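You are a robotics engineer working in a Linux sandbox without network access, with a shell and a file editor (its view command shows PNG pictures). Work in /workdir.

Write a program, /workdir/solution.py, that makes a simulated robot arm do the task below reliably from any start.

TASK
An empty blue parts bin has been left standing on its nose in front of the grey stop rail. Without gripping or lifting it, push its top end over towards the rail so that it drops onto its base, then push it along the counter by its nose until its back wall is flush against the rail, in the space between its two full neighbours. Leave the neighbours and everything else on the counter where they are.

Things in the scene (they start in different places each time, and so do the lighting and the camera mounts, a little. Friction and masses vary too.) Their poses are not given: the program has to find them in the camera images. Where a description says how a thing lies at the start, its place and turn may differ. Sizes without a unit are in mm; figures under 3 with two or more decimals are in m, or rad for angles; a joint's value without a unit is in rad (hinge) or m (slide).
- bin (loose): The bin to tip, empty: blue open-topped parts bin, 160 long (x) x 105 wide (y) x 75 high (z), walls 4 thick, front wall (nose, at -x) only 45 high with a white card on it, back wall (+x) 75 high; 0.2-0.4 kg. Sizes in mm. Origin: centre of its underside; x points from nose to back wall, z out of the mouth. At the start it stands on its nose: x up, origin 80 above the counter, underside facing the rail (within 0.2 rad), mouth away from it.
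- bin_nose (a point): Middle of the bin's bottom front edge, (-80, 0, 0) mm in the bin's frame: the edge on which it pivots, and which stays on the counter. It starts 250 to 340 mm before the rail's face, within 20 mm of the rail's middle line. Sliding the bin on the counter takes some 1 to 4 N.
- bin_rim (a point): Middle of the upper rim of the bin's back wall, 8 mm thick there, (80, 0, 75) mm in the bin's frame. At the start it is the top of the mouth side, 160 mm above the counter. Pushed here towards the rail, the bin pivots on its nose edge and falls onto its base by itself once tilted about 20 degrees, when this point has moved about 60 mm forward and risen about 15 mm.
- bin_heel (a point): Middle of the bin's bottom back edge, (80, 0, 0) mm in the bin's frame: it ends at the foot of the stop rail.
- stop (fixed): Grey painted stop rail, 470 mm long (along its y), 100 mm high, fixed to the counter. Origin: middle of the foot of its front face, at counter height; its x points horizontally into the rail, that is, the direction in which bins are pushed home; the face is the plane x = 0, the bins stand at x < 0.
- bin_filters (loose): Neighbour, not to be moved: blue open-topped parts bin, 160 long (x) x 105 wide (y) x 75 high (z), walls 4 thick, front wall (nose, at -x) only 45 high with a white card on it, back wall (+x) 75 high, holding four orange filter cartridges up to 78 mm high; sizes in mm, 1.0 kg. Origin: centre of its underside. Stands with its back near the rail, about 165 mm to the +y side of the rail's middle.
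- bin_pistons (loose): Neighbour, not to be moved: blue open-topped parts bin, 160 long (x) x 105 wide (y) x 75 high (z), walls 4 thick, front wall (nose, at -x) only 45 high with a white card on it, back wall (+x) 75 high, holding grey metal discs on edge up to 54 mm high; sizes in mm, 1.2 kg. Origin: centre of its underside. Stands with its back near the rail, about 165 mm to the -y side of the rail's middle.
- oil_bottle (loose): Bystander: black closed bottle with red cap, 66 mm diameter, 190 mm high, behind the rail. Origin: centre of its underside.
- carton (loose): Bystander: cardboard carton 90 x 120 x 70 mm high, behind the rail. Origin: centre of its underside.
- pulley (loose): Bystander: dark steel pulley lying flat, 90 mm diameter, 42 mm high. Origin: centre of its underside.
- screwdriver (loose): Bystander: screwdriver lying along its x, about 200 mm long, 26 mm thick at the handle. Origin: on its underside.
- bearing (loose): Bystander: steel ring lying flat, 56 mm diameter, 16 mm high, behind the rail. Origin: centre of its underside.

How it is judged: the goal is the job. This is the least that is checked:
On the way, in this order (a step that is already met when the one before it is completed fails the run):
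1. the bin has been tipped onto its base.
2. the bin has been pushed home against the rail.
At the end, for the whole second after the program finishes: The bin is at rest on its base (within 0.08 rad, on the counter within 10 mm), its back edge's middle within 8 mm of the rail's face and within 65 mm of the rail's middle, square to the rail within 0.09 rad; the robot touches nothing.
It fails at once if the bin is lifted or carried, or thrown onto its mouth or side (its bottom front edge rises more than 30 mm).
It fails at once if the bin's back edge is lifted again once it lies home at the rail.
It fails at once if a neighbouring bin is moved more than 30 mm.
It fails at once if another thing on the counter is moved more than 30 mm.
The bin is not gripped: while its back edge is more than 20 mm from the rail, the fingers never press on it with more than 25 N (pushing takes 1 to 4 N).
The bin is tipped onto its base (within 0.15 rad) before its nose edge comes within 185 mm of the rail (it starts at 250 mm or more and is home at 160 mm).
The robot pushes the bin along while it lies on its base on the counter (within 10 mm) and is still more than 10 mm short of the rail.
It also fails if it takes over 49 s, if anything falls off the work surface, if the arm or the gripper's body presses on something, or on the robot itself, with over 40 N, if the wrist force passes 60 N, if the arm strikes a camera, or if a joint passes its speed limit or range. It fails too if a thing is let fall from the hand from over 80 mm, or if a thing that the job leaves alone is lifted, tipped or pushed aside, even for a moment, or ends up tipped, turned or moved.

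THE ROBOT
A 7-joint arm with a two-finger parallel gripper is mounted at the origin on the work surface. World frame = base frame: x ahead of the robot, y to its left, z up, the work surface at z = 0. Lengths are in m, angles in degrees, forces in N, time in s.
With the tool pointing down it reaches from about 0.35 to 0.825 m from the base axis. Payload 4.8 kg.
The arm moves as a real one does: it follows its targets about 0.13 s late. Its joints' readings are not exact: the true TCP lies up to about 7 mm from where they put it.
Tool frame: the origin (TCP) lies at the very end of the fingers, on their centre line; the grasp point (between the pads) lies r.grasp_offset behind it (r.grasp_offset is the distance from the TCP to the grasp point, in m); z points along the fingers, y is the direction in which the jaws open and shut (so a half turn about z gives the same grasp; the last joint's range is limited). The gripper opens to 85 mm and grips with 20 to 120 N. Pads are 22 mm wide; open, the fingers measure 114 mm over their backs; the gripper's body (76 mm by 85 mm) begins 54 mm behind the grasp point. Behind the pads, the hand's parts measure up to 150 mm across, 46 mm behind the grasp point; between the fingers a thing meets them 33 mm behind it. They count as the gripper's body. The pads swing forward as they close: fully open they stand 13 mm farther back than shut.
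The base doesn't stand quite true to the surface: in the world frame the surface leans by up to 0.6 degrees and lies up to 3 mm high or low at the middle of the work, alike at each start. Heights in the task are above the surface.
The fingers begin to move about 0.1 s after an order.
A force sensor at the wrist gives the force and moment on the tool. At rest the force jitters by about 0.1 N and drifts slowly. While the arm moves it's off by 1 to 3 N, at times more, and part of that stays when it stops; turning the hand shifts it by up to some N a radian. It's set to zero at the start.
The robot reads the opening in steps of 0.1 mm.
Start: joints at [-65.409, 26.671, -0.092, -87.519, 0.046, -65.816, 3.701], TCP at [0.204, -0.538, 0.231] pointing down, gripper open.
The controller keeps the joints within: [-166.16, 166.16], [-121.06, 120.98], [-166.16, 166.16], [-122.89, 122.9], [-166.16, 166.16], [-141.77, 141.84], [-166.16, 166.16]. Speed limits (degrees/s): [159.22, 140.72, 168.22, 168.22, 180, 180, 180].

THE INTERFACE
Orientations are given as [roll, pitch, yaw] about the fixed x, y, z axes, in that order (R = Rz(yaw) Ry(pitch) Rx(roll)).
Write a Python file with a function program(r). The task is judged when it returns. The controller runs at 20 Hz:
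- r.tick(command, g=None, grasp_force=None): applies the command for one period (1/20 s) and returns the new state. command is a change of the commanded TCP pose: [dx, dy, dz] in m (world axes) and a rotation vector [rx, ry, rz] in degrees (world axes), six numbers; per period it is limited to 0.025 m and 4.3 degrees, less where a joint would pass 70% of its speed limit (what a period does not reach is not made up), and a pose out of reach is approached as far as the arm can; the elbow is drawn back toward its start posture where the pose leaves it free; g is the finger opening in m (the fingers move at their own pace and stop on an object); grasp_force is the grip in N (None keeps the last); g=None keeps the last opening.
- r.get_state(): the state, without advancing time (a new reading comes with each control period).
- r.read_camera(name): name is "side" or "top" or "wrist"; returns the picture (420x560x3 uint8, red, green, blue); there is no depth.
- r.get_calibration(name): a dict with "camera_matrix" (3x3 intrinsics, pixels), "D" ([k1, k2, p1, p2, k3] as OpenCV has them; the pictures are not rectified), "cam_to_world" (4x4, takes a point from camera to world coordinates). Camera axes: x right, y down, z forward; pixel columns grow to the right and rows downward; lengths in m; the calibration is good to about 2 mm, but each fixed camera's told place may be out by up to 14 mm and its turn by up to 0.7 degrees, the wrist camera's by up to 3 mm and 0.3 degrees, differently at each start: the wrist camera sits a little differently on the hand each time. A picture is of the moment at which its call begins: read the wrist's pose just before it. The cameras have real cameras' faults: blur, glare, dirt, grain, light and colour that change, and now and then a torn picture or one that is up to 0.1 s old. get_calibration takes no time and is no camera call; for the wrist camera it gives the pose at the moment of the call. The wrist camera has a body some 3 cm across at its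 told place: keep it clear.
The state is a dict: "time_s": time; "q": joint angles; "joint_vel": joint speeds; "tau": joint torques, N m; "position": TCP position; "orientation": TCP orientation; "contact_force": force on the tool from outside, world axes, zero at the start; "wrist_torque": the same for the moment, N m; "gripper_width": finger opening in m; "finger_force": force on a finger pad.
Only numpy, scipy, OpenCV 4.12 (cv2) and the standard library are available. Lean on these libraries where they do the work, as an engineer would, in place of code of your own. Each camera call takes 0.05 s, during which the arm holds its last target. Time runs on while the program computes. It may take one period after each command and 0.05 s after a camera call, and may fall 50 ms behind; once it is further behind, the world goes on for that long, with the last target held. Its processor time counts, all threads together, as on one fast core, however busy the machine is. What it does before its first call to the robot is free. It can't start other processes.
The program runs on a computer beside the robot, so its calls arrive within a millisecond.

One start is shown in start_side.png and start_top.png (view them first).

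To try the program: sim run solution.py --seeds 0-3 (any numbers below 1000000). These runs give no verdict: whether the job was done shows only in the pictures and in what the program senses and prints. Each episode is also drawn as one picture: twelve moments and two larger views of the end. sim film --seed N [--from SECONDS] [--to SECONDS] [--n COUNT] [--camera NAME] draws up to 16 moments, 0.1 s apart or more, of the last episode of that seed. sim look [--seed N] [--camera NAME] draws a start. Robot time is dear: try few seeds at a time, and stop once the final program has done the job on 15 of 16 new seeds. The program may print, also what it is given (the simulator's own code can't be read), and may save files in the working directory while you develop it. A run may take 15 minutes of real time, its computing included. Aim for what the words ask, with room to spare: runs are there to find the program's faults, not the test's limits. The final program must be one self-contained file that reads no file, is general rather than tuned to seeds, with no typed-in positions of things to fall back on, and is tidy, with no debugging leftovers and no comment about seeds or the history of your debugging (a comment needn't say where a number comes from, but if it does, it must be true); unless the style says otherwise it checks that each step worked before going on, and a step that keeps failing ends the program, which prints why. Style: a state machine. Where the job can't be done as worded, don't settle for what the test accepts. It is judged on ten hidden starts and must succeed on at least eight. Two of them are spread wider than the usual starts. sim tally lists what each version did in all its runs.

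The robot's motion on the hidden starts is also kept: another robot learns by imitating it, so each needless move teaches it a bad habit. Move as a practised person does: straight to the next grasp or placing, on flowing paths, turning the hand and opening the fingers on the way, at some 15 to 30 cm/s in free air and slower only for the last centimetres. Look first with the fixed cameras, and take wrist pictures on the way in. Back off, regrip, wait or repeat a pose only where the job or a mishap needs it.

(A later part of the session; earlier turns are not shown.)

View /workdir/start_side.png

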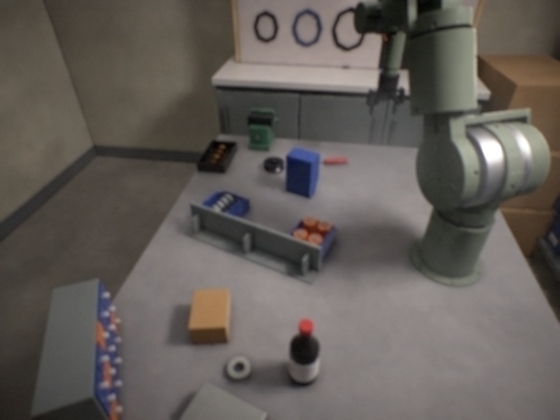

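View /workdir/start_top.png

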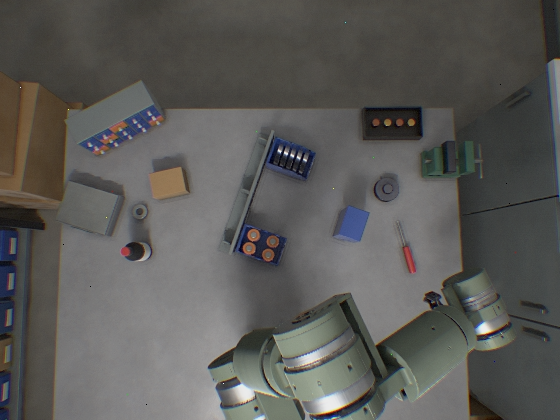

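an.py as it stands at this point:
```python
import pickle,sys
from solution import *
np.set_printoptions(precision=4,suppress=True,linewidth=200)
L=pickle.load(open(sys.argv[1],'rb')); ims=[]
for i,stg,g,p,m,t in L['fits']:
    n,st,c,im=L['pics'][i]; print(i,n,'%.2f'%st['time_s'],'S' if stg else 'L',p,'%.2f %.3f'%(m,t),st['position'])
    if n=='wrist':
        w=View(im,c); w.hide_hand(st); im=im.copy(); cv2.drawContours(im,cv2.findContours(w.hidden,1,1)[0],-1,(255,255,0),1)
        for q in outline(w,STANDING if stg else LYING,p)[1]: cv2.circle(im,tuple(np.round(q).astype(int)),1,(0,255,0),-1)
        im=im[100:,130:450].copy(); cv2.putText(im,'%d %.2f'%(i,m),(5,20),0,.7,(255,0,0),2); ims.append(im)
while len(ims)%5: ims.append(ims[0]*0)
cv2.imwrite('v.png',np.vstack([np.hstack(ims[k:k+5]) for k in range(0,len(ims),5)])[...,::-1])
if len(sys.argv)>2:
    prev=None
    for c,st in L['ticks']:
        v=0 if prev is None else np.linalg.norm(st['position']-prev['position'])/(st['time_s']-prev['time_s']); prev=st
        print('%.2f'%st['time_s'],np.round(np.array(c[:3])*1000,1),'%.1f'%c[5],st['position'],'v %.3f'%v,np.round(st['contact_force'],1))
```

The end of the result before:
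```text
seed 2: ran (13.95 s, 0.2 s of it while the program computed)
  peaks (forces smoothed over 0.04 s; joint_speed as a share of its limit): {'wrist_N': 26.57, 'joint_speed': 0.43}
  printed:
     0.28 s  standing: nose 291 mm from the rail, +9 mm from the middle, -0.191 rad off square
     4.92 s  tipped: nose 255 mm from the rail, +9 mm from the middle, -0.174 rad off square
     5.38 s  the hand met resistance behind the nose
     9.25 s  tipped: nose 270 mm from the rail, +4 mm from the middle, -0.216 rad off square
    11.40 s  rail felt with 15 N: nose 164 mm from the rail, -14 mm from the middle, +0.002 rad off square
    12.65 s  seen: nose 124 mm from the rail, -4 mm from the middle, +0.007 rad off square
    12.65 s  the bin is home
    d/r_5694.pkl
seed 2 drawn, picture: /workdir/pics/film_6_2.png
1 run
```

```bash
cd /workdir; python3 an.py d/r_5694.pkl t
```

View /workdir/v.png

View /workdir/pics/film_6_2.png

```text
2 top 0.10 L [ 0.4376 -0.0512  0.      1.1959] 0.89 0.032 [ 0.2039 -0.5371  0.2306]
2 top 0.10 L [ 0.7565 -0.1661  0.      1.2309] 0.98 0.028 [ 0.2039 -0.5371  0.2306]
2 top 0.10 S [ 0.5502 -0.217  -0.      1.0337] 0.94 0.028 [ 0.2039 -0.5371  0.2306]
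3 wrist 1.77 S [ 0.5456 -0.2158 -0.      1.0308] 0.43 0.012 [ 0.4401 -0.3699  0.2308]
4 wrist 1.93 S [ 0.5448 -0.2128  0.      1.0614] 0.64 0.016 [ 0.4577 -0.3503  0.2256]
5 wrist 2.08 S [ 0.5462 -0.2112 -0.0016  1.0418] 0.85 0.020 [ 0.4773 -0.3377  0.2171]
6 wrist 2.23 S [ 0.5459 -0.2132  0.0018  1.0535] 0.84 0.016 [ 0.4847 -0.3276  0.1972]
7 wrist 4.28 L [ 0.5583 -0.194   0.0077  1.0386] 0.62 0.016 [ 0.5382 -0.2359  0.1377]
8 wrist 4.42 L [ 0.5583 -0.1636 -0.0385  1.0514] 0.51 0.016 [ 0.5312 -0.2384  0.1199]
9 wrist 4.58 L [ 0.5588 -0.1706 -0.0294  1.0793] 0.44 0.016 [ 0.5366 -0.2338  0.1078]
10 wrist 4.72 L [ 0.5578 -0.1798 -0.0154  1.0509] 0.71 0.016 [ 0.5398 -0.2211  0.0856]
11 wrist 4.88 L [ 0.558  -0.1781 -0.0154  1.056 ] 0.74 0.012 [ 0.5373 -0.2139  0.0632]
12 wrist 7.28 S [ 0.5383 -0.2137 -0.0154  1.0511] 0.00 0.004 [ 0.5139 -0.2585  0.2374]
12 wrist 7.28 S [ 0.5993 -0.1259 -0.0654  1.0656] 0.57 0.020 [ 0.5139 -0.2585  0.2374]
12 wrist 7.28 S [ 0.5992 -0.1253 -0.0666  1.0722] 0.57 0.020 [ 0.5139 -0.2585  0.2374]
12 wrist 7.28 S [ 0.5991 -0.1252 -0.066   1.0746] 0.59 0.020 [ 0.5139 -0.2585  0.2374]
12 wrist 7.28 L [ 0.5603 -0.1902  0.0036  1.0764] 0.71 0.020 [ 0.5139 -0.2585  0.2374]
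12 wrist 7.28 L [ 0.5605 -0.1898  0.0028  1.0776] 0.72 0.020 [ 0.5139 -0.2585  0.2374]
12 wrist 7.28 L [ 0.5603 -0.1899  0.0031  1.0765] 0.71 0.020 [ 0.5139 -0.2585  0.2374]
12 wrist 7.28 L [ 0.5604 -0.1889  0.001   1.0762] 0.73 0.016 [ 0.5139 -0.2585  0.2374]
13 wrist 7.85 L [ 0.558  -0.1948  0.0127  1.0085] 0.76 0.024 [ 0.522  -0.2483  0.214 ]
14 wrist 8.00 L [ 0.5578 -0.1946  0.0135  1.0081] 0.77 0.016 [ 0.5246 -0.241   0.2003]
15 wrist 8.15 L [ 0.5578 -0.1951  0.0129  1.0091] 0.71 0.016 [ 0.5283 -0.2366  0.1946]
16 wrist 8.30 L [ 0.5579 -0.195   0.0135  1.0048] 0.76 0.016 [ 0.5304 -0.2354  0.1874]
17 wrist 8.45 L [ 0.558  -0.1952  0.0143  1.0047] 0.74 0.016 [ 0.5329 -0.2316  0.1736]
18 wrist 8.60 L [ 0.5582 -0.1956  0.0136  1.0058] 0.67 0.020 [ 0.5347 -0.2287  0.1577]
19 wrist 8.75 L [ 0.5591 -0.195   0.0136  1.0194] 0.62 0.024 [ 0.5365 -0.2273  0.1433]
20 wrist 8.90 L [ 0.5599 -0.1945  0.0137  1.0423] 0.62 0.024 [ 0.5377 -0.2268  0.1294]
21 wrist 9.05 L [ 0.5589 -0.1926  0.012   1.0668] 0.54 0.020 [ 0.5388 -0.2256  0.1146]
22 wrist 9.20 L [ 0.562  -0.1944  0.0135  1.0744] 0.65 0.020 [ 0.5389 -0.2252  0.0994]
23 wrist 12.00 L [ 0.6104 -0.1012  0.0135  1.2272] 0.00 0.004 [ 0.5955 -0.1357  0.0627]
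24 wrist 12.15 L [ 0.6204 -0.0891  0.0132  1.217 ] 0.67 0.012 [ 0.5992 -0.1385  0.0898]
25 wrist 12.30 L [ 0.614  -0.0534 -0.0449  1.2264] 0.51 0.020 [ 0.5984 -0.1393  0.1097]
26 wrist 12.45 L [ 0.6147 -0.0613 -0.0365  1.2383] 0.52 0.024 [ 0.5986 -0.1399  0.1237]
27 wrist 12.60 L [ 0.6152 -0.0593 -0.0372  1.2433] 0.53 0.024 [ 0.5979 -0.1395  0.1258]
0.33 [2.1 1.4 0. ] -0.6 [ 0.204  -0.5371  0.2306] v 0.000 [0.1 0.1 0. ]
0.38 [2.1 1.4 0. ] -0.6 [ 0.204  -0.5371  0.2306] v 0.000 [-0.3 -0.1 -0.3]
0.42 [3.  1.9 0.1] -0.8 [ 0.2047 -0.5368  0.2306] v 0.015 [-0.8 -0.4 -0.2]
0.47 [5.4 3.5 0.1] -1.5 [ 0.2064 -0.5361  0.2306] v 0.039 [-0.2  0.1 -0.2]
0.53 [7.  4.5 0.2] -1.9 [ 0.2092 -0.5349  0.2307] v 0.060 [-0.6 -0.6 -0.1]
0.57 [8.5 5.5 0.2] -2.3 [ 0.2131 -0.533   0.231 ] v 0.087 [-0.6 -0.   0.2]
0.62 [10.1  6.6  0.2] -2.7 [ 0.2185 -0.5298  0.2312] v 0.127 [-1.2 -0.3  0.4]
0.68 [10.9  7.1  0.2] -2.8 [ 0.226  -0.5249  0.2312] v 0.179 [-0.6 -0.1 -0.3]
0.72 [10.9  7.1  0.2] -2.8 [ 0.2349 -0.5187  0.2313] v 0.217 [-0.8 -0.5  0.3]
0.78 [10.8  7.2  0.2] -2.8 [ 0.2451 -0.5121  0.2314] v 0.243 [-0.4 -1.   0.5]
0.82 [10.8  7.2  0.2] -2.7 [ 0.256  -0.505   0.2318] v 0.260 [ 0.3 -0.2  0.9]
0.88 [10.7  7.2  0.2] -2.7 [ 0.2671 -0.4978  0.2323] v 0.266 [ 1.2 -0.5  0.5]
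0.93 [10.7  7.2  0.2] -2.6 [ 0.2784 -0.4904  0.2328] v 0.268 [-0.2 -0.3  0.7]
0.97 [10.6  7.2  0.2] -2.5 [ 0.2894 -0.4832  0.2333] v 0.264 [-0.1  0.   1.6]
1.02 [10.5  7.2  0.2] -2.4 [ 0.3003 -0.4759  0.2335] v 0.262 [ 0.2 -0.3  0.7]
1.07 [10.4  7.2  0.1] -2.4 [ 0.3108 -0.4684  0.2337] v 0.259 [-0.2 -0.9  0.3]
1.12 [10.3  7.2  0.1] -2.3 [ 0.3211 -0.4609  0.2339] v 0.256 [ 0.1 -0.2  0.4]
1.18 [10.2  7.2  0.1] -2.2 [ 0.3312 -0.4532  0.2341] v 0.253 [-0.8 -0.7 -0.1]
1.23 [10.   7.2  0. ] -2.1 [ 0.341  -0.4454  0.2343] v 0.251 [-0.7 -1.2  0.3]
1.27 [ 9.9  7.1 -0. ] -1.9 [ 0.3506 -0.4376  0.2342] v 0.248 [-0.8 -1.1  0.7]
1.32 [ 9.7  7.1 -0.1] -1.8 [ 0.3605 -0.4302  0.2343] v 0.247 [-0.5 -0.8 -0.7]
1.38 [ 9.5  7.1 -0.1] -1.6 [ 0.3707 -0.4234  0.2345] v 0.244 [-0.2 -0.9 -0.9]
1.43 [ 9.2  7.  -0.2] -1.5 [ 0.3809 -0.4168  0.2347] v 0.245 [-0. -1. -1.]
1.48 [ 9.   7.  -0.3] -1.3 [ 0.3909 -0.41    0.2346] v 0.239 [ 0.5 -0.2 -1.1]
1.52 [ 8.7  6.9 -0.5] -1.1 [ 0.4002 -0.403   0.2343] v 0.235 [ 0.6  0.1 -1. ]
1.57 [ 8.3  6.9 -0.7] -0.8 [ 0.4091 -0.3961  0.2339] v 0.225 [-0.2  0.5  0.3]
1.62 [ 7.9  6.8 -1. ] -0.6 [ 0.4175 -0.3895  0.2334] v 0.214 [ 0.4 -0.4 -0.6]
1.68 [ 7.4  6.7 -1.3] -0.3 [ 0.4254 -0.3831  0.2327] v 0.204 [ 0.3 -0.  -0.1]
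1.73 [ 6.9  6.5 -1.8] -0.1 [ 0.4328 -0.3767  0.232 ] v 0.196 [ 0.  -0.9 -0.4]
1.77 [ 6.3  6.2 -2.4] -0.0 [ 0.4401 -0.3699  0.2308] v 0.201 [-0.1 -0.6  0. ]
1.88 [10.9 11.  -7. ] 0.0 [ 0.4527 -0.3559  0.2275] v 0.191 [ 0.3 -0.3  0.7]
1.93 [ 4.3  4.6 -4.9] 0.0 [ 0.4577 -0.3503  0.2256] v 0.157 [-1.8 -0.3  0.5]
2.02 [  4.6   7.5 -12.2] 0.7 [ 0.4711 -0.3407  0.2203] v 0.173 [-0.4  1.2 -0. ]
2.08 [ 1.2  2.3 -6.5] 0.2 [ 0.4773 -0.3377  0.2171] v 0.153 [ 0.5 -0.2  0.5]
2.17 [  0.9   3.4 -13. ] 0.1 [ 0.4844 -0.331   0.2048] v 0.156 [0.5 0.8 0.2]
2.23 [ 0.2  1.  -6. ] 0.0 [ 0.4847 -0.3276  0.1972] v 0.167 [-0.   0.8  0. ]
2.33 [  0.5   0.8 -10.5] 0.0 [ 0.4836 -0.3231  0.1817] v 0.162 [-0.2  0.4 -0.7]
2.38 [ 0.3  0.4 -4.9] 0.0 [ 0.4831 -0.322   0.1755] v 0.126 [-0.8  0.2 -0.1]
2.42 [ 0.4  0.6 -4.9] 0.0 [ 0.4837 -0.3217  0.1697] v 0.117 [-0.3  0.4  0.4]
2.48 [ 0.5  0.9 -4.8] 0.0 [ 0.4842 -0.3214  0.1641] v 0.112 [-0.5 -0.5 -0.1]
2.52 [ 0.8  1.3 -4.7] 0.0 [ 0.4846 -0.3208  0.1587] v 0.109 [-0.3 -0.5  0.2]
2.58 [ 1.1  1.9 -4.5] 0.0 [ 0.4852 -0.3199  0.1536] v 0.105 [-0.2 -0.2  0.6]
2.62 [ 1.5  2.7 -3.9] 0.0 [ 0.4859 -0.3187  0.1487] v 0.102 [-0.3 -0.6  0.1]
2.67 [ 2.1  3.6 -2.7] 0.0 [ 0.4868 -0.317   0.144 ] v 0.101 [-0.7 -0.2 -0.4]
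2.73 [ 2.4  4.2 -1.4] 0.0 [ 0.4878 -0.3148  0.1399] v 0.096 [ 0.2 -0.1 -0.5]
2.77 [ 2.5  4.3 -0.7] 0.0 [ 0.4892 -0.3116  0.1364] v 0.099 [-0.3  0.1 -0.8]
2.83 [ 2.5  4.3 -0.1] 0.0 [ 0.4912 -0.3076  0.1339] v 0.103 [-1.1 -0.6 -0.9]
2.88 [2.5 4.3 0.5] 0.0 [ 0.4936 -0.3031  0.1324] v 0.106 [-0.6 -0.1 -0.6]
2.92 [2.4 4.3 1. ] 0.0 [ 0.4964 -0.2986  0.132 ] v 0.106 [-0.3  0.3 -0. ]
2.98 [2.4 4.2 1.4] 0.0 [ 0.4991 -0.294   0.1318] v 0.106 [-0.  -0.4  0.2]
3.02 [2.3 4.1 1.6] 0.0 [ 0.5018 -0.2896  0.1318] v 0.103 [ 0.  -0.5 -0.2]
3.08 [2.3 4.1 1.7] 0.0 [ 0.5044 -0.2856  0.1321] v 0.097 [-0.7 -0.8  0.5]
3.12 [2.3 4.1 1.6] 0.0 [ 0.5071 -0.2816  0.133 ] v 0.097 [-0.7 -0.7  0.3]
3.17 [2.4 4.1 1.5] 0.0 [ 0.509  -0.2774  0.1344] v 0.097 [ 0.3 -1.1  0.1]
3.23 [2.4 4.2 1.4] 0.0 [ 0.5103 -0.2729  0.1363] v 0.100 [ 0.  -1.1 -0.2]
3.27 [2.4 4.2 1.2] 0.0 [ 0.5119 -0.2685  0.1383] v 0.102 [-0.1 -0.5 -0.6]
3.33 [2.4 4.2 1.1] 0.0 [ 0.5136 -0.2642  0.1402] v 0.100 [ 0.1 -0.9  0.2]
3.38 [2.4 4.3 1. ] 0.0 [ 0.5154 -0.2599  0.1421] v 0.101 [-0.7 -0.5  0.5]
3.42 [2.4 4.3 0.8] 0.0 [ 0.5181 -0.2558  0.144 ] v 0.104 [-0.7 -0.3  0.2]
3.48 [2.4 4.3 0.7] 0.0 [ 0.5213 -0.2519  0.1457] v 0.107 [-0.7 -0.2  0.1]
3.52 [2.5 4.3 0.6] 0.0 [ 0.5246 -0.2481  0.1472] v 0.106 [ 0.2 -0.2  0.5]
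3.58 [2.5 4.3 0.4] 0.0 [ 0.5278 -0.244   0.1482] v 0.104 [ 0.3 -0.1  0.5]
3.62 [2.5 4.3 0.4] 0.0 [ 0.5305 -0.2398  0.1489] v 0.102 [-0.2 -1.   0.1]
3.67 [2.4 4.3 0.3] 0.0 [ 0.5331 -0.2355  0.1494] v 0.101 [-0.4 -1.   0.5]
3.73 [1.7 3.1 0.2] 0.0 [ 0.5356 -0.2312  0.1499] v 0.100 [-0.5 -0.6  0.4]
3.77 [0.6 1.1 0.1] 0.0 [ 0.538  -0.2271  0.1504] v 0.096 [-0.6  0.5  0.3]
3.83 [0.2 0.3 0. ] 0.0 [ 0.5401 -0.2236  0.1508] v 0.082 [0.  0.3 0.3]
3.88 [-0.5 -0.8 -0.3] 0.0 [ 0.5416 -0.2212  0.1511] v 0.056 [0.  0.6 0.5]
3.92 [-1.4 -2.4 -1.1] 0.0 [ 0.5423 -0.2202  0.1512] v 0.025 [0.3 0.5 0.4]
3.98 [-2.  -3.5 -2.5] 0.0 [ 0.5423 -0.2202  0.1512] v 0.000 [-0.2 -0.3  0.2]
4.03 [-1.8 -3.2 -3.4] 0.0 [ 0.5422 -0.2206  0.1512] v 0.008 [ 0.2  0.1 -0.2]
4.08 [-1.5 -2.7 -3.9] 0.0 [ 0.5417 -0.2225  0.1511] v 0.039 [-0.2  0.3  0. ]
4.12 [-1.3 -2.2 -4.3] 0.0 [ 0.5427 -0.2262  0.1503] v 0.078 [-0.1 -0.3  0.9]
4.17 [-1.  -1.8 -4.5] 0.0 [ 0.5428 -0.2302  0.1479] v 0.093 [-0.6 -0.2  1. ]
4.22 [-0.9 -1.5 -4.7] 0.0 [ 0.541  -0.2335  0.1435] v 0.115 [ 0.2 -0.2  0.7]
4.28 [-0.7 -1.3 -4.8] 0.0 [ 0.5382 -0.2359  0.1377] v 0.138 [ 0.2 -0.2  0.7]
4.38 [ 4.3  6.6 -6.3] -0.4 [ 0.5324 -0.2386  0.125 ] v 0.142 [-1.4 -0.7 -0.3]
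4.42 [ 1.4  2.2 -3.8] -0.1 [ 0.5312 -0.2384  0.1199] v 0.105 [-0.8  0.4 -0.3]
4.53 [  2.2  10.  -18.6] -0.0 [ 0.5333 -0.2361  0.1119] v 0.085 [-1.3 -0.2  0.6]
4.58 [ 0.5  3.1 -8.1] 0.0 [ 0.5366 -0.2338  0.1078] v 0.114 [-0.  -0.4  1.2]
4.67 [  0.6   4.2 -14.6] 0.0 [ 0.5401 -0.2251  0.0937] v 0.170 [0.  0.2 0.9]
4.72 [ 0.1  1.1 -6.2] 0.0 [ 0.5398 -0.2211  0.0856] v 0.180 [0.2 0.  0.7]
4.83 [0. 0. 0.] 0.0 [ 0.5389 -0.2157  0.0692] v 0.173 [ 0.4  0.7 -0.9]
4.88 [0. 0. 0.] 0.0 [ 0.5373 -0.2139  0.0632] v 0.130 [ 0.1 -0.1 -0.8]
4.97 [ 0.1  0.8 -1.8] 0.1 [ 0.5367 -0.2127  0.0587] v 0.047 [-0.5 -0.3 -0.8]
5.03 [ 0.1  0.5 -3.6] 0.1 [ 0.5375 -0.2129  0.0587] v 0.016 [-0.5 -0.2 -0.3]
5.08 [ 0.1  0.3 -5.4] 0.1 [ 0.5388 -0.2131  0.0587] v 0.028 [-0.3 -0.1 -0.3]
5.12 [ 0.1  0.2 -7.1] 0.1 [ 0.5407 -0.2134  0.0585] v 0.037 [-0.1 -0.6  0.1]
5.17 [ 0.1  0.2 -7.4] 0.0 [ 0.5425 -0.2136  0.0573] v 0.043 [-0.1 -0.3  0.5]
5.22 [ 0.2  0.3 -7.1] 0.0 [ 0.5437 -0.2137  0.0542] v 0.067 [ 0.1 -0.2  0.6]
5.28 [ 0.3  0.5 -6.8] 0.0 [ 0.5439 -0.2137  0.0488] v 0.108 [ 0.4 -0.1  1.1]
5.33 [ 0.5  0.8 -6.4] 0.0 [ 0.5433 -0.2134  0.0414] v 0.149 [0.4 0.  0.3]
5.38 [ 0.7  1.2 -6. ] 0.0 [ 0.5422 -0.213   0.0327] v 0.175 [-1.3  0.2 56.9]
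5.42 [ 0.2 -5.7 21.8] -0.2 [ 0.5409 -0.212   0.0239] v 0.179 [ 0.1  0.4 -1.2]
5.47 [-0.5 -0.8  0.4] 0.0 [ 0.5381 -0.2105  0.0173] v 0.147 [-0.6 -0.7 -2.5]
5.53 [-1.2 -2.2  1.6] 0.0 [ 0.5353 -0.209   0.0155] v 0.073 [-1.2  0.1 -1.7]
5.58 [-1.6 -2.8  3.8] 0.0 [ 0.5331 -0.2084  0.0174] v 0.060 [-1.1  0.9 -1.1]
5.62 [-1.7 -2.9  6.1] 0.0 [ 0.5325 -0.2096  0.0217] v 0.092 [-0.2  0.5 -0.7]
5.67 [-1.4 -2.4  7. ] 0.0 [ 0.5325 -0.2124  0.0282] v 0.141 [ 0.1 -0.1 -1.1]
5.72 [-1.1 -2.   7.1] 0.0 [ 0.533  -0.216   0.0364] v 0.180 [ 0.3 -0.4  0.1]
5.78 [-1.  -1.7  7.2] 0.0 [ 0.5338 -0.2198  0.0457] v 0.202 [ 0.  -0.7  0.5]
5.83 [-0.9 -1.5  7.3] 0.0 [ 0.5345 -0.2234  0.0554] v 0.206 [ 0.  -0.2 -0.1]
5.88 [-0.8 -1.3  7.3] 0.0 [ 0.535  -0.2262  0.0647] v 0.196 [ 0.4 -1.4  0.5]
5.92 [-0.7 -1.2  7.4] 0.0 [ 0.5349 -0.2283  0.0734] v 0.178 [-0.5 -1.2  0.5]
5.97 [-0.7 -1.1  7.4] 0.0 [ 0.5345 -0.2298  0.0812] v 0.160 [-0.3  0.1  0. ]
6.03 [-0.6 -1.   7.4] 0.0 [ 0.5337 -0.2309  0.0882] v 0.144 [-0.2 -0.   0.6]
6.08 [-0.6 -1.   7.4] 0.0 [ 0.5328 -0.2317  0.0948] v 0.133 [-0.7 -0.2  0.7]
6.12 [-0.6 -0.9  7.4] 0.0 [ 0.5317 -0.2323  0.1011] v 0.128 [-0.  -0.2  0.1]
6.17 [-0.6 -0.9  7.4] 0.0 [ 0.5308 -0.233   0.1074] v 0.128 [-0.   0.2  0.2]
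6.22 [-0.5 -0.9  7.4] 0.0 [ 0.5299 -0.2337  0.114 ] v 0.133 [-0.3 -0.2 -0.2]
6.28 [-0.5 -0.8  7.4] 0.0 [ 0.5292 -0.2344  0.1208] v 0.138 [-0.1 -1.2 -0.3]
6.33 [-0.5 -0.8  7.4] 0.0 [ 0.5286 -0.2351  0.1279] v 0.144 [-0.1  0.1 -0.2]
6.38 [-0.6 -0.8  7.4] 0.0 [ 0.5281 -0.2359  0.1353] v 0.149 [-0.2  0.3 -0.4]
6.42 [-0.6 -0.8  7.4] 0.0 [ 0.5276 -0.2367  0.1429] v 0.152 [ 0.  -0.4 -0.3]
6.47 [-0.6 -0.8  7.4] 0.0 [ 0.5271 -0.2375  0.1505] v 0.154 [0.3 0.3 0.4]
6.53 [-0.6 -0.9  7.4] 0.0 [ 0.5266 -0.2383  0.1581] v 0.154 [ 0.6 -0.7 -0.4]
6.58 [-0.6 -0.9  7.4] 0.0 [ 0.526  -0.2391  0.1657] v 0.152 [ 0.4 -0.3 -0.8]
6.62 [-0.7 -1.   7.4] 0.0 [ 0.5253 -0.24    0.1732] v 0.152 [-0.4 -0.9 -0.1]
6.67 [-0.8 -1.   7.4] 0.0 [ 0.5246 -0.2409  0.1806] v 0.151 [-0.3 -0.4 -0.7]
6.72 [-0.9 -1.2  7.4] 0.0 [ 0.5238 -0.2421  0.188 ] v 0.152 [ 0.5  0.6 -0.5]
6.78 [-1.  -1.3  7.3] 0.0 [ 0.5229 -0.2435  0.1955] v 0.152 [ 0.3  0.4 -0.3]
6.83 [-1.2 -1.6  7.2] 0.0 [ 0.5219 -0.2449  0.2029] v 0.151 [0.8 0.  0.3]
6.88 [-1.6 -2.   6.7] 0.0 [ 0.5209 -0.2463  0.2102] v 0.151 [ 0.3 -0.3  1.1]
6.92 [-1.7 -2.2  4.6] 0.0 [ 0.5197 -0.248   0.2174] v 0.150 [ 0.3 -0.1  1. ]
6.97 [-1.6 -2.1  2. ] 0.0 [ 0.5185 -0.2502  0.2243] v 0.147 [-0.4 -0.4  0.1]
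7.03 [-0.8 -1.   0.2] 0.0 [ 0.5175 -0.2528  0.2302] v 0.131 [0.1 0.3 0.5]
7.08 [-0.1 -0.1  0. ] 0.0 [ 0.5165 -0.2554  0.2345] v 0.101 [ 0.1 -0.3  0.6]
7.12 [0. 0. 0.] 0.0 [ 0.5155 -0.2572  0.2368] v 0.061 [ 0.3 -0.5  0.8]
7.17 [0. 0. 0.] 0.0 [ 0.5145 -0.2581  0.2374] v 0.030 [-0.  -0.2  0.4]
7.22 [0. 0. 0.] 0.0 [ 0.5139 -0.2585  0.2374] v 0.014 [-0.3 -0.3  0.2]
7.28 [0. 0. 0.] 0.0 [ 0.5139 -0.2585  0.2374] v 0.002 [-0.2 -0.4  0.5]
7.45 [ 0.4  0.5 -1.1] 0.0 [ 0.5143 -0.2578  0.2373] v 0.005 [-0.1 -0.1  0. ]
7.50 [ 0.9  1.2 -2.3] 0.0 [ 0.5144 -0.2578  0.2372] v 0.002 [-0.2 -0.1  0.2]
7.55 [ 1.5  2.  -4. ] 0.1 [ 0.5143 -0.2577  0.2368] v 0.009 [-0.1 -0.2  0.3]
7.60 [ 1.6  2.1 -4.2] 0.1 [ 0.5143 -0.2576  0.2358] v 0.020 [-0.9  0.1  0.7]
7.65 [ 1.6  2.1 -4.3] 0.1 [ 0.5164 -0.2578  0.234 ] v 0.055 [-0.4 -0.9  0.9]
7.70 [ 1.6  2.1 -4.3] 0.1 [ 0.5189 -0.257   0.2306] v 0.085 [ 0.2 -0.5  0.6]
7.75 [ 1.6  2.  -4.3] 0.1 [ 0.5203 -0.2547  0.2257] v 0.112 [ 0.  -0.5 -0.1]
7.80 [ 1.5  2.  -4.3] 0.1 [ 0.5212 -0.2515  0.2199] v 0.133 [-0.5 -0.3  0.6]
7.85 [ 1.5  1.9 -4.4] 0.1 [ 0.522  -0.2483  0.214 ] v 0.136 [-0.9 -0.9 -0.2]
7.95 [ 0.4  2.1 -3.5] -1.6 [ 0.5238 -0.2429  0.2038] v 0.118 [-0.5 -0.2 -0.4]
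8.00 [ 0.6  1.2 -2.6] -0.5 [ 0.5246 -0.241   0.2003] v 0.081 [-0.4 -0.3  0.3]
8.10 [ 1.6  2.5 -6.2] -0.8 [ 0.5272 -0.2374  0.1959] v 0.062 [0.3 0.  0.7]
8.15 [ 1.1  1.3 -3.8] -0.2 [ 0.5283 -0.2366  0.1946] v 0.038 [-0.  -0.4  0.6]
8.25 [ 2.2  2.5 -8.5] -0.2 [ 0.5297 -0.2359  0.1904] v 0.045 [-0.3  0.   0.3]
8.30 [ 1.1  1.2 -4.5] -0.0 [ 0.5304 -0.2354  0.1874] v 0.062 [-0.5 -0.   0.8]
8.40 [ 2.   2.1 -9.2] 0.0 [ 0.5322 -0.233   0.1786] v 0.093 [ 0.2 -0.1  0.2]
8.45 [ 0.9  0.9 -4.7] 0.0 [ 0.5329 -0.2316  0.1736] v 0.105 [ 0.4 -0.8  0.1]
8.55 [ 1.5  1.4 -9.5] 0.1 [ 0.5342 -0.2295  0.1628] v 0.111 [ 0.3  0.2 -0.4]
8.60 [ 0.6  0.5 -4.9] 0.0 [ 0.5347 -0.2287  0.1577] v 0.102 [ 0.1 -0.2 -0.3]
8.70 [ 0.8  0.6 -9.8] 0.0 [ 0.536  -0.2276  0.1477] v 0.102 [ 0.1 -0.2 -0.2]
8.75 [ 0.3  0.1 -5. ] 0.0 [ 0.5365 -0.2273  0.1433] v 0.089 [ 0.2 -0.1 -0.3]
8.85 [ 0.3  0.  -9.9] 0.0 [ 0.5374 -0.2269  0.1339] v 0.095 [-0.4 -0.2  0.2]
8.90 [ 0.  -0.1 -5. ] 0.0 [ 0.5377 -0.2268  0.1294] v 0.090 [-0.2  0.1  0.5]
9.00 [ -0.1  -0.3 -10. ] 0.0 [ 0.5386 -0.226   0.1195] v 0.100 [-0.9 -0.   0.2]
9.05 [-0.1 -0.1 -5. ] 0.0 [ 0.5388 -0.2256  0.1146] v 0.097 [-0.3 -0.4  0.5]
9.15 [ -0.1  -0.2 -10. ] 0.0 [ 0.539  -0.2253  0.1043] v 0.103 [ 0.2 -0.8 -0.3]
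9.20 [-0. -0. -5.] 0.0 [ 0.5389 -0.2252  0.0994] v 0.098 [ 0.2  0.2 -0.5]
9.30 [ 0.  0. -6.] 0.0 [ 0.539  -0.225   0.0891] v 0.103 [ 0.3 -0.4 -0.1]
9.35 [ 0.1  0.1 -7.4] 0.0 [ 0.5386 -0.2247  0.0845] v 0.091 [0.1 0.2 0.5]
9.40 [ 0.1  0.2 -7.3] 0.0 [ 0.5391 -0.2249  0.0802] v 0.088 [-0.1  0.1  0.8]
9.45 [ 0.2  0.3 -7. ] 0.0 [ 0.5401 -0.2251  0.0753] v 0.100 [ 0.3 -0.1  0.7]
9.50 [ 0.4  0.6 -6.7] 0.0 [ 0.5406 -0.2251  0.0694] v 0.117 [ 0.  -0.8  0.1]
9.55 [ 0.6  0.9 -6.3] 0.0 [ 0.5407 -0.225   0.0628] v 0.133 [ 0.5 -0.2 -0.1]
9.60 [ 0.9  1.4 -5.8] 0.0 [ 0.5404 -0.2246  0.0556] v 0.145 [ 0.3 -1.1 -0.2]
9.65 [ 1.4  2.2 -5. ] 0.0 [ 0.54   -0.2243  0.0483] v 0.147 [ 0.6 -0.9  0.4]
9.70 [ 1.9  3.1 -3.5] 0.0 [ 0.5397 -0.2237  0.0412] v 0.142 [ 0.5 -1.2  0. ]
9.75 [ 2.4  3.8 -1.7] 0.0 [ 0.5398 -0.2222  0.0349] v 0.129 [ 0.1 -1.1 -0.6]
9.80 [ 2.4  3.7 -0.1] 0.1 [ 0.5405 -0.2196  0.0298] v 0.116 [ 0.  -1.2 -0.6]
9.85 [ 2.7  4.2 -0.1] 0.2 [ 0.5412 -0.2157  0.0261] v 0.109 [-0.1 -0.4 -0.6]
9.90 [ 2.8  4.1 -0. ] 0.3 [ 0.5422 -0.211   0.0239] v 0.105 [-0.4 -0.7 -0.4]
9.95 [ 2.8  4.  -0. ] 0.5 [ 0.5438 -0.206   0.0232] v 0.107 [-1.4 -1.6  0.6]
10.00 [ 2.8  4.  -0. ] 0.6 [ 0.5465 -0.201   0.0233] v 0.114 [-1.6 -0.3  0.3]
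10.05 [2.8 4.  0. ] 0.6 [ 0.5508 -0.1963  0.024 ] v 0.127 [-0.7 -0.5  0.1]
10.10 [ 2.8  4.  -0. ] 0.6 [ 0.556  -0.1923  0.0252] v 0.133 [-0.3 -0.5 -0.6]
10.15 [2.7 4.1 0. ] 0.6 [ 0.5614 -0.1892  0.0266] v 0.127 [ 0.  -0.5 -0.5]
10.20 [2.7 4.1 0. ] 0.6 [ 0.5655 -0.1859  0.028 ] v 0.108 [-0.6 -1.4 -0.4]
10.25 [2.6 4.1 0. ] 0.6 [ 0.5688 -0.1823  0.029 ] v 0.100 [-0.3 -1.6 -0.2]
10.30 [2.6 4.1 0. ] 0.6 [ 0.5718 -0.1786  0.0299] v 0.097 [ 0.2 -1.2 -0.7]
10.35 [2.6 4.2 0. ] 0.6 [ 0.5745 -0.1748  0.0305] v 0.094 [-0.3 -0.9 -0.5]
10.40 [2.5 4.2 0. ] 0.6 [ 0.5769 -0.1709  0.0306] v 0.093 [-0.7 -0.9 -0.3]
10.45 [2.5 4.2 0. ] 0.6 [ 0.5793 -0.1668  0.0305] v 0.093 [-0.5 -1.2  1.1]
10.50 [2.4 4.2 0. ] 0.6 [ 0.5815 -0.1627  0.03  ] v 0.094 [-0.6 -1.1  1.4]
10.55 [2.4 4.3 0. ] 0.6 [ 0.5837 -0.1585  0.0294] v 0.095 [-0.1 -0.9  0.7]
10.60 [2.3 4.3 0. ] 0.6 [ 0.5858 -0.1542  0.0288] v 0.097 [-0.4 -1.1  0.9]
10.65 [2.3 4.3 0. ] 0.6 [ 0.588  -0.1499  0.0283] v 0.097 [ 0.1 -0.9  0.4]
10.70 [2.3 4.3 0. ] 0.6 [ 0.5901 -0.1456  0.0279] v 0.097 [ 0.  -0.2  1. ]
10.75 [ 2.2  4.4 -0. ] 0.6 [ 0.5923 -0.1412  0.0277] v 0.097 [-0.1 -0.8  0.8]
10.80 [2.2 4.4 0. ] 0.6 [ 0.5945 -0.1369  0.0277] v 0.097 [-0.7 -1.4  1.4]
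10.85 [2.1 4.3 0. ] 0.6 [ 0.5968 -0.1326  0.0278] v 0.098 [-0.4 -1.3 -0.1]
10.90 [1.5 3.  0. ] 0.4 [ 0.5991 -0.1282  0.028 ] v 0.100 [-0.2 -0.8  0.3]
10.95 [0.3 0.8 0. ] 0.0 [ 0.6012 -0.124   0.0281] v 0.094 [ 0.  -0.8 -0.2]
11.00 [0.3 0.8 0. ] 0.0 [ 0.603  -0.1204  0.0282] v 0.080 [ 0.1 -0.3 -0.4]
11.05 [0.3 0.8 0. ] 0.0 [ 0.6042 -0.118   0.0282] v 0.055 [-0.  -0.1  0.2]
11.10 [0.3 0.8 0. ] 0.0 [ 0.6048 -0.1166  0.0282] v 0.030 [-0.5 -0.8  0.9]
11.15 [0.3 0.8 0. ] 0.0 [ 0.605  -0.1156  0.0281] v 0.020 [-0.3 -1.   0.8]
11.20 [0.3 0.8 0. ] 0.0 [ 0.6053 -0.1149  0.0281] v 0.016 [-0.2 -1.   1.4]
11.25 [0.3 0.8 0. ] 0.0 [ 0.6056 -0.1141  0.0281] v 0.017 [-0.6 -1.1  0.7]
11.30 [0.3 0.8 0. ] 0.0 [ 0.6059 -0.1133  0.0282] v 0.018 [-0.6 -0.9  0.3]
11.35 [0.3 0.8 0. ] 0.0 [ 0.6063 -0.1123  0.0282] v 0.021 [-0.6 -1.1 -0.1]
11.40 [0.3 0.8 0. ] 0.0 [ 0.6067 -0.1116  0.0282] v 0.017 [ -1.7 -15.8  -0.7]
11.45 [-0.1 -1.7  0.7] 0.2 [ 0.6067 -0.1117  0.0283] v 0.003 [ -1.9 -11.8  -2.2]
11.50 [-0.3 -0.9 -0. ] 0.0 [ 0.6067 -0.1117  0.0283] v 0.002 [-1.5 -6.8 -2.1]
11.55 [-1.  -2.8  0.3] 0.0 [ 0.6067 -0.1118  0.0283] v 0.001 [-1.3 -6.1 -2.1]
11.60 [-1.6 -4.4  1.6] 0.0 [ 0.6067 -0.1118  0.0283] v 0.001 [-0.4 -5.9 -2. ]
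11.65 [-1.6 -4.5  3.8] 0.0 [ 0.6066 -0.112   0.0283] v 0.006 [0.3 0.2 0.1]
11.70 [-1.4 -4.   6. ] 0.0 [ 0.6054 -0.1137  0.0284] v 0.041 [ 0.1  0.7 -0.4]
11.75 [-1.  -2.9  6.8] 0.0 [ 0.6034 -0.1171  0.0294] v 0.081 [ 0.5  0.8 -0.6]
11.80 [-0.7 -2.1  7.2] 0.0 [ 0.6009 -0.1218  0.0323] v 0.121 [-0.5 -0.1 -0.4]
11.85 [-0.6 -1.6  7.3] 0.0 [ 0.5986 -0.1264  0.0374] v 0.146 [ 0.3 -1.1 -0.3]
11.90 [-0.4 -1.2  7.4] 0.0 [ 0.5968 -0.1304  0.0445] v 0.167 [-0.4 -0.7  0.1]
11.95 [-0.3 -0.9  7.4] 0.0 [ 0.5957 -0.1335  0.0531] v 0.184 [-0.3 -0.5  0.7]
12.00 [-0.2 -0.7  7.5] 0.0 [ 0.5955 -0.1357  0.0627] v 0.197 [-0.5 -0.8  0.4]
12.10 [-0.3 -0.9 15. ] 0.0 [ 0.5985 -0.138   0.0819] v 0.196 [ 0.2 -0.   0.2]
12.15 [-0.1 -0.3  7.5] 0.0 [ 0.5992 -0.1385  0.0898] v 0.158 [ 0.8  0.2 -0.2]
12.25 [-0.1 -0.2 12.6] 0.0 [ 0.5987 -0.1391  0.1039] v 0.141 [ 0.8 -0.5  0.1]
12.30 [-0.  -0.   3.4] 0.0 [ 0.5984 -0.1393  0.1097] v 0.117 [ 0.3 -0.4  0.3]
12.40 [-0.  -0.   1.5] 0.0 [ 0.598  -0.1397  0.1203] v 0.105 [-0.2  0.2  0.9]
12.45 [0. 0. 0.] 0.0 [ 0.5986 -0.1399  0.1237] v 0.069 [ 0.2 -0.3  0.7]
12.55 [0. 0. 0.] 0.0 [ 0.5983 -0.1397  0.1258] v 0.022 [ 0.2 -0.5 -0. ]
12.60 [0. 0. 0.] 0.0 [ 0.5979 -0.1395  0.1258] v 0.007 [-0.2 -0.3 -0.1]
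```

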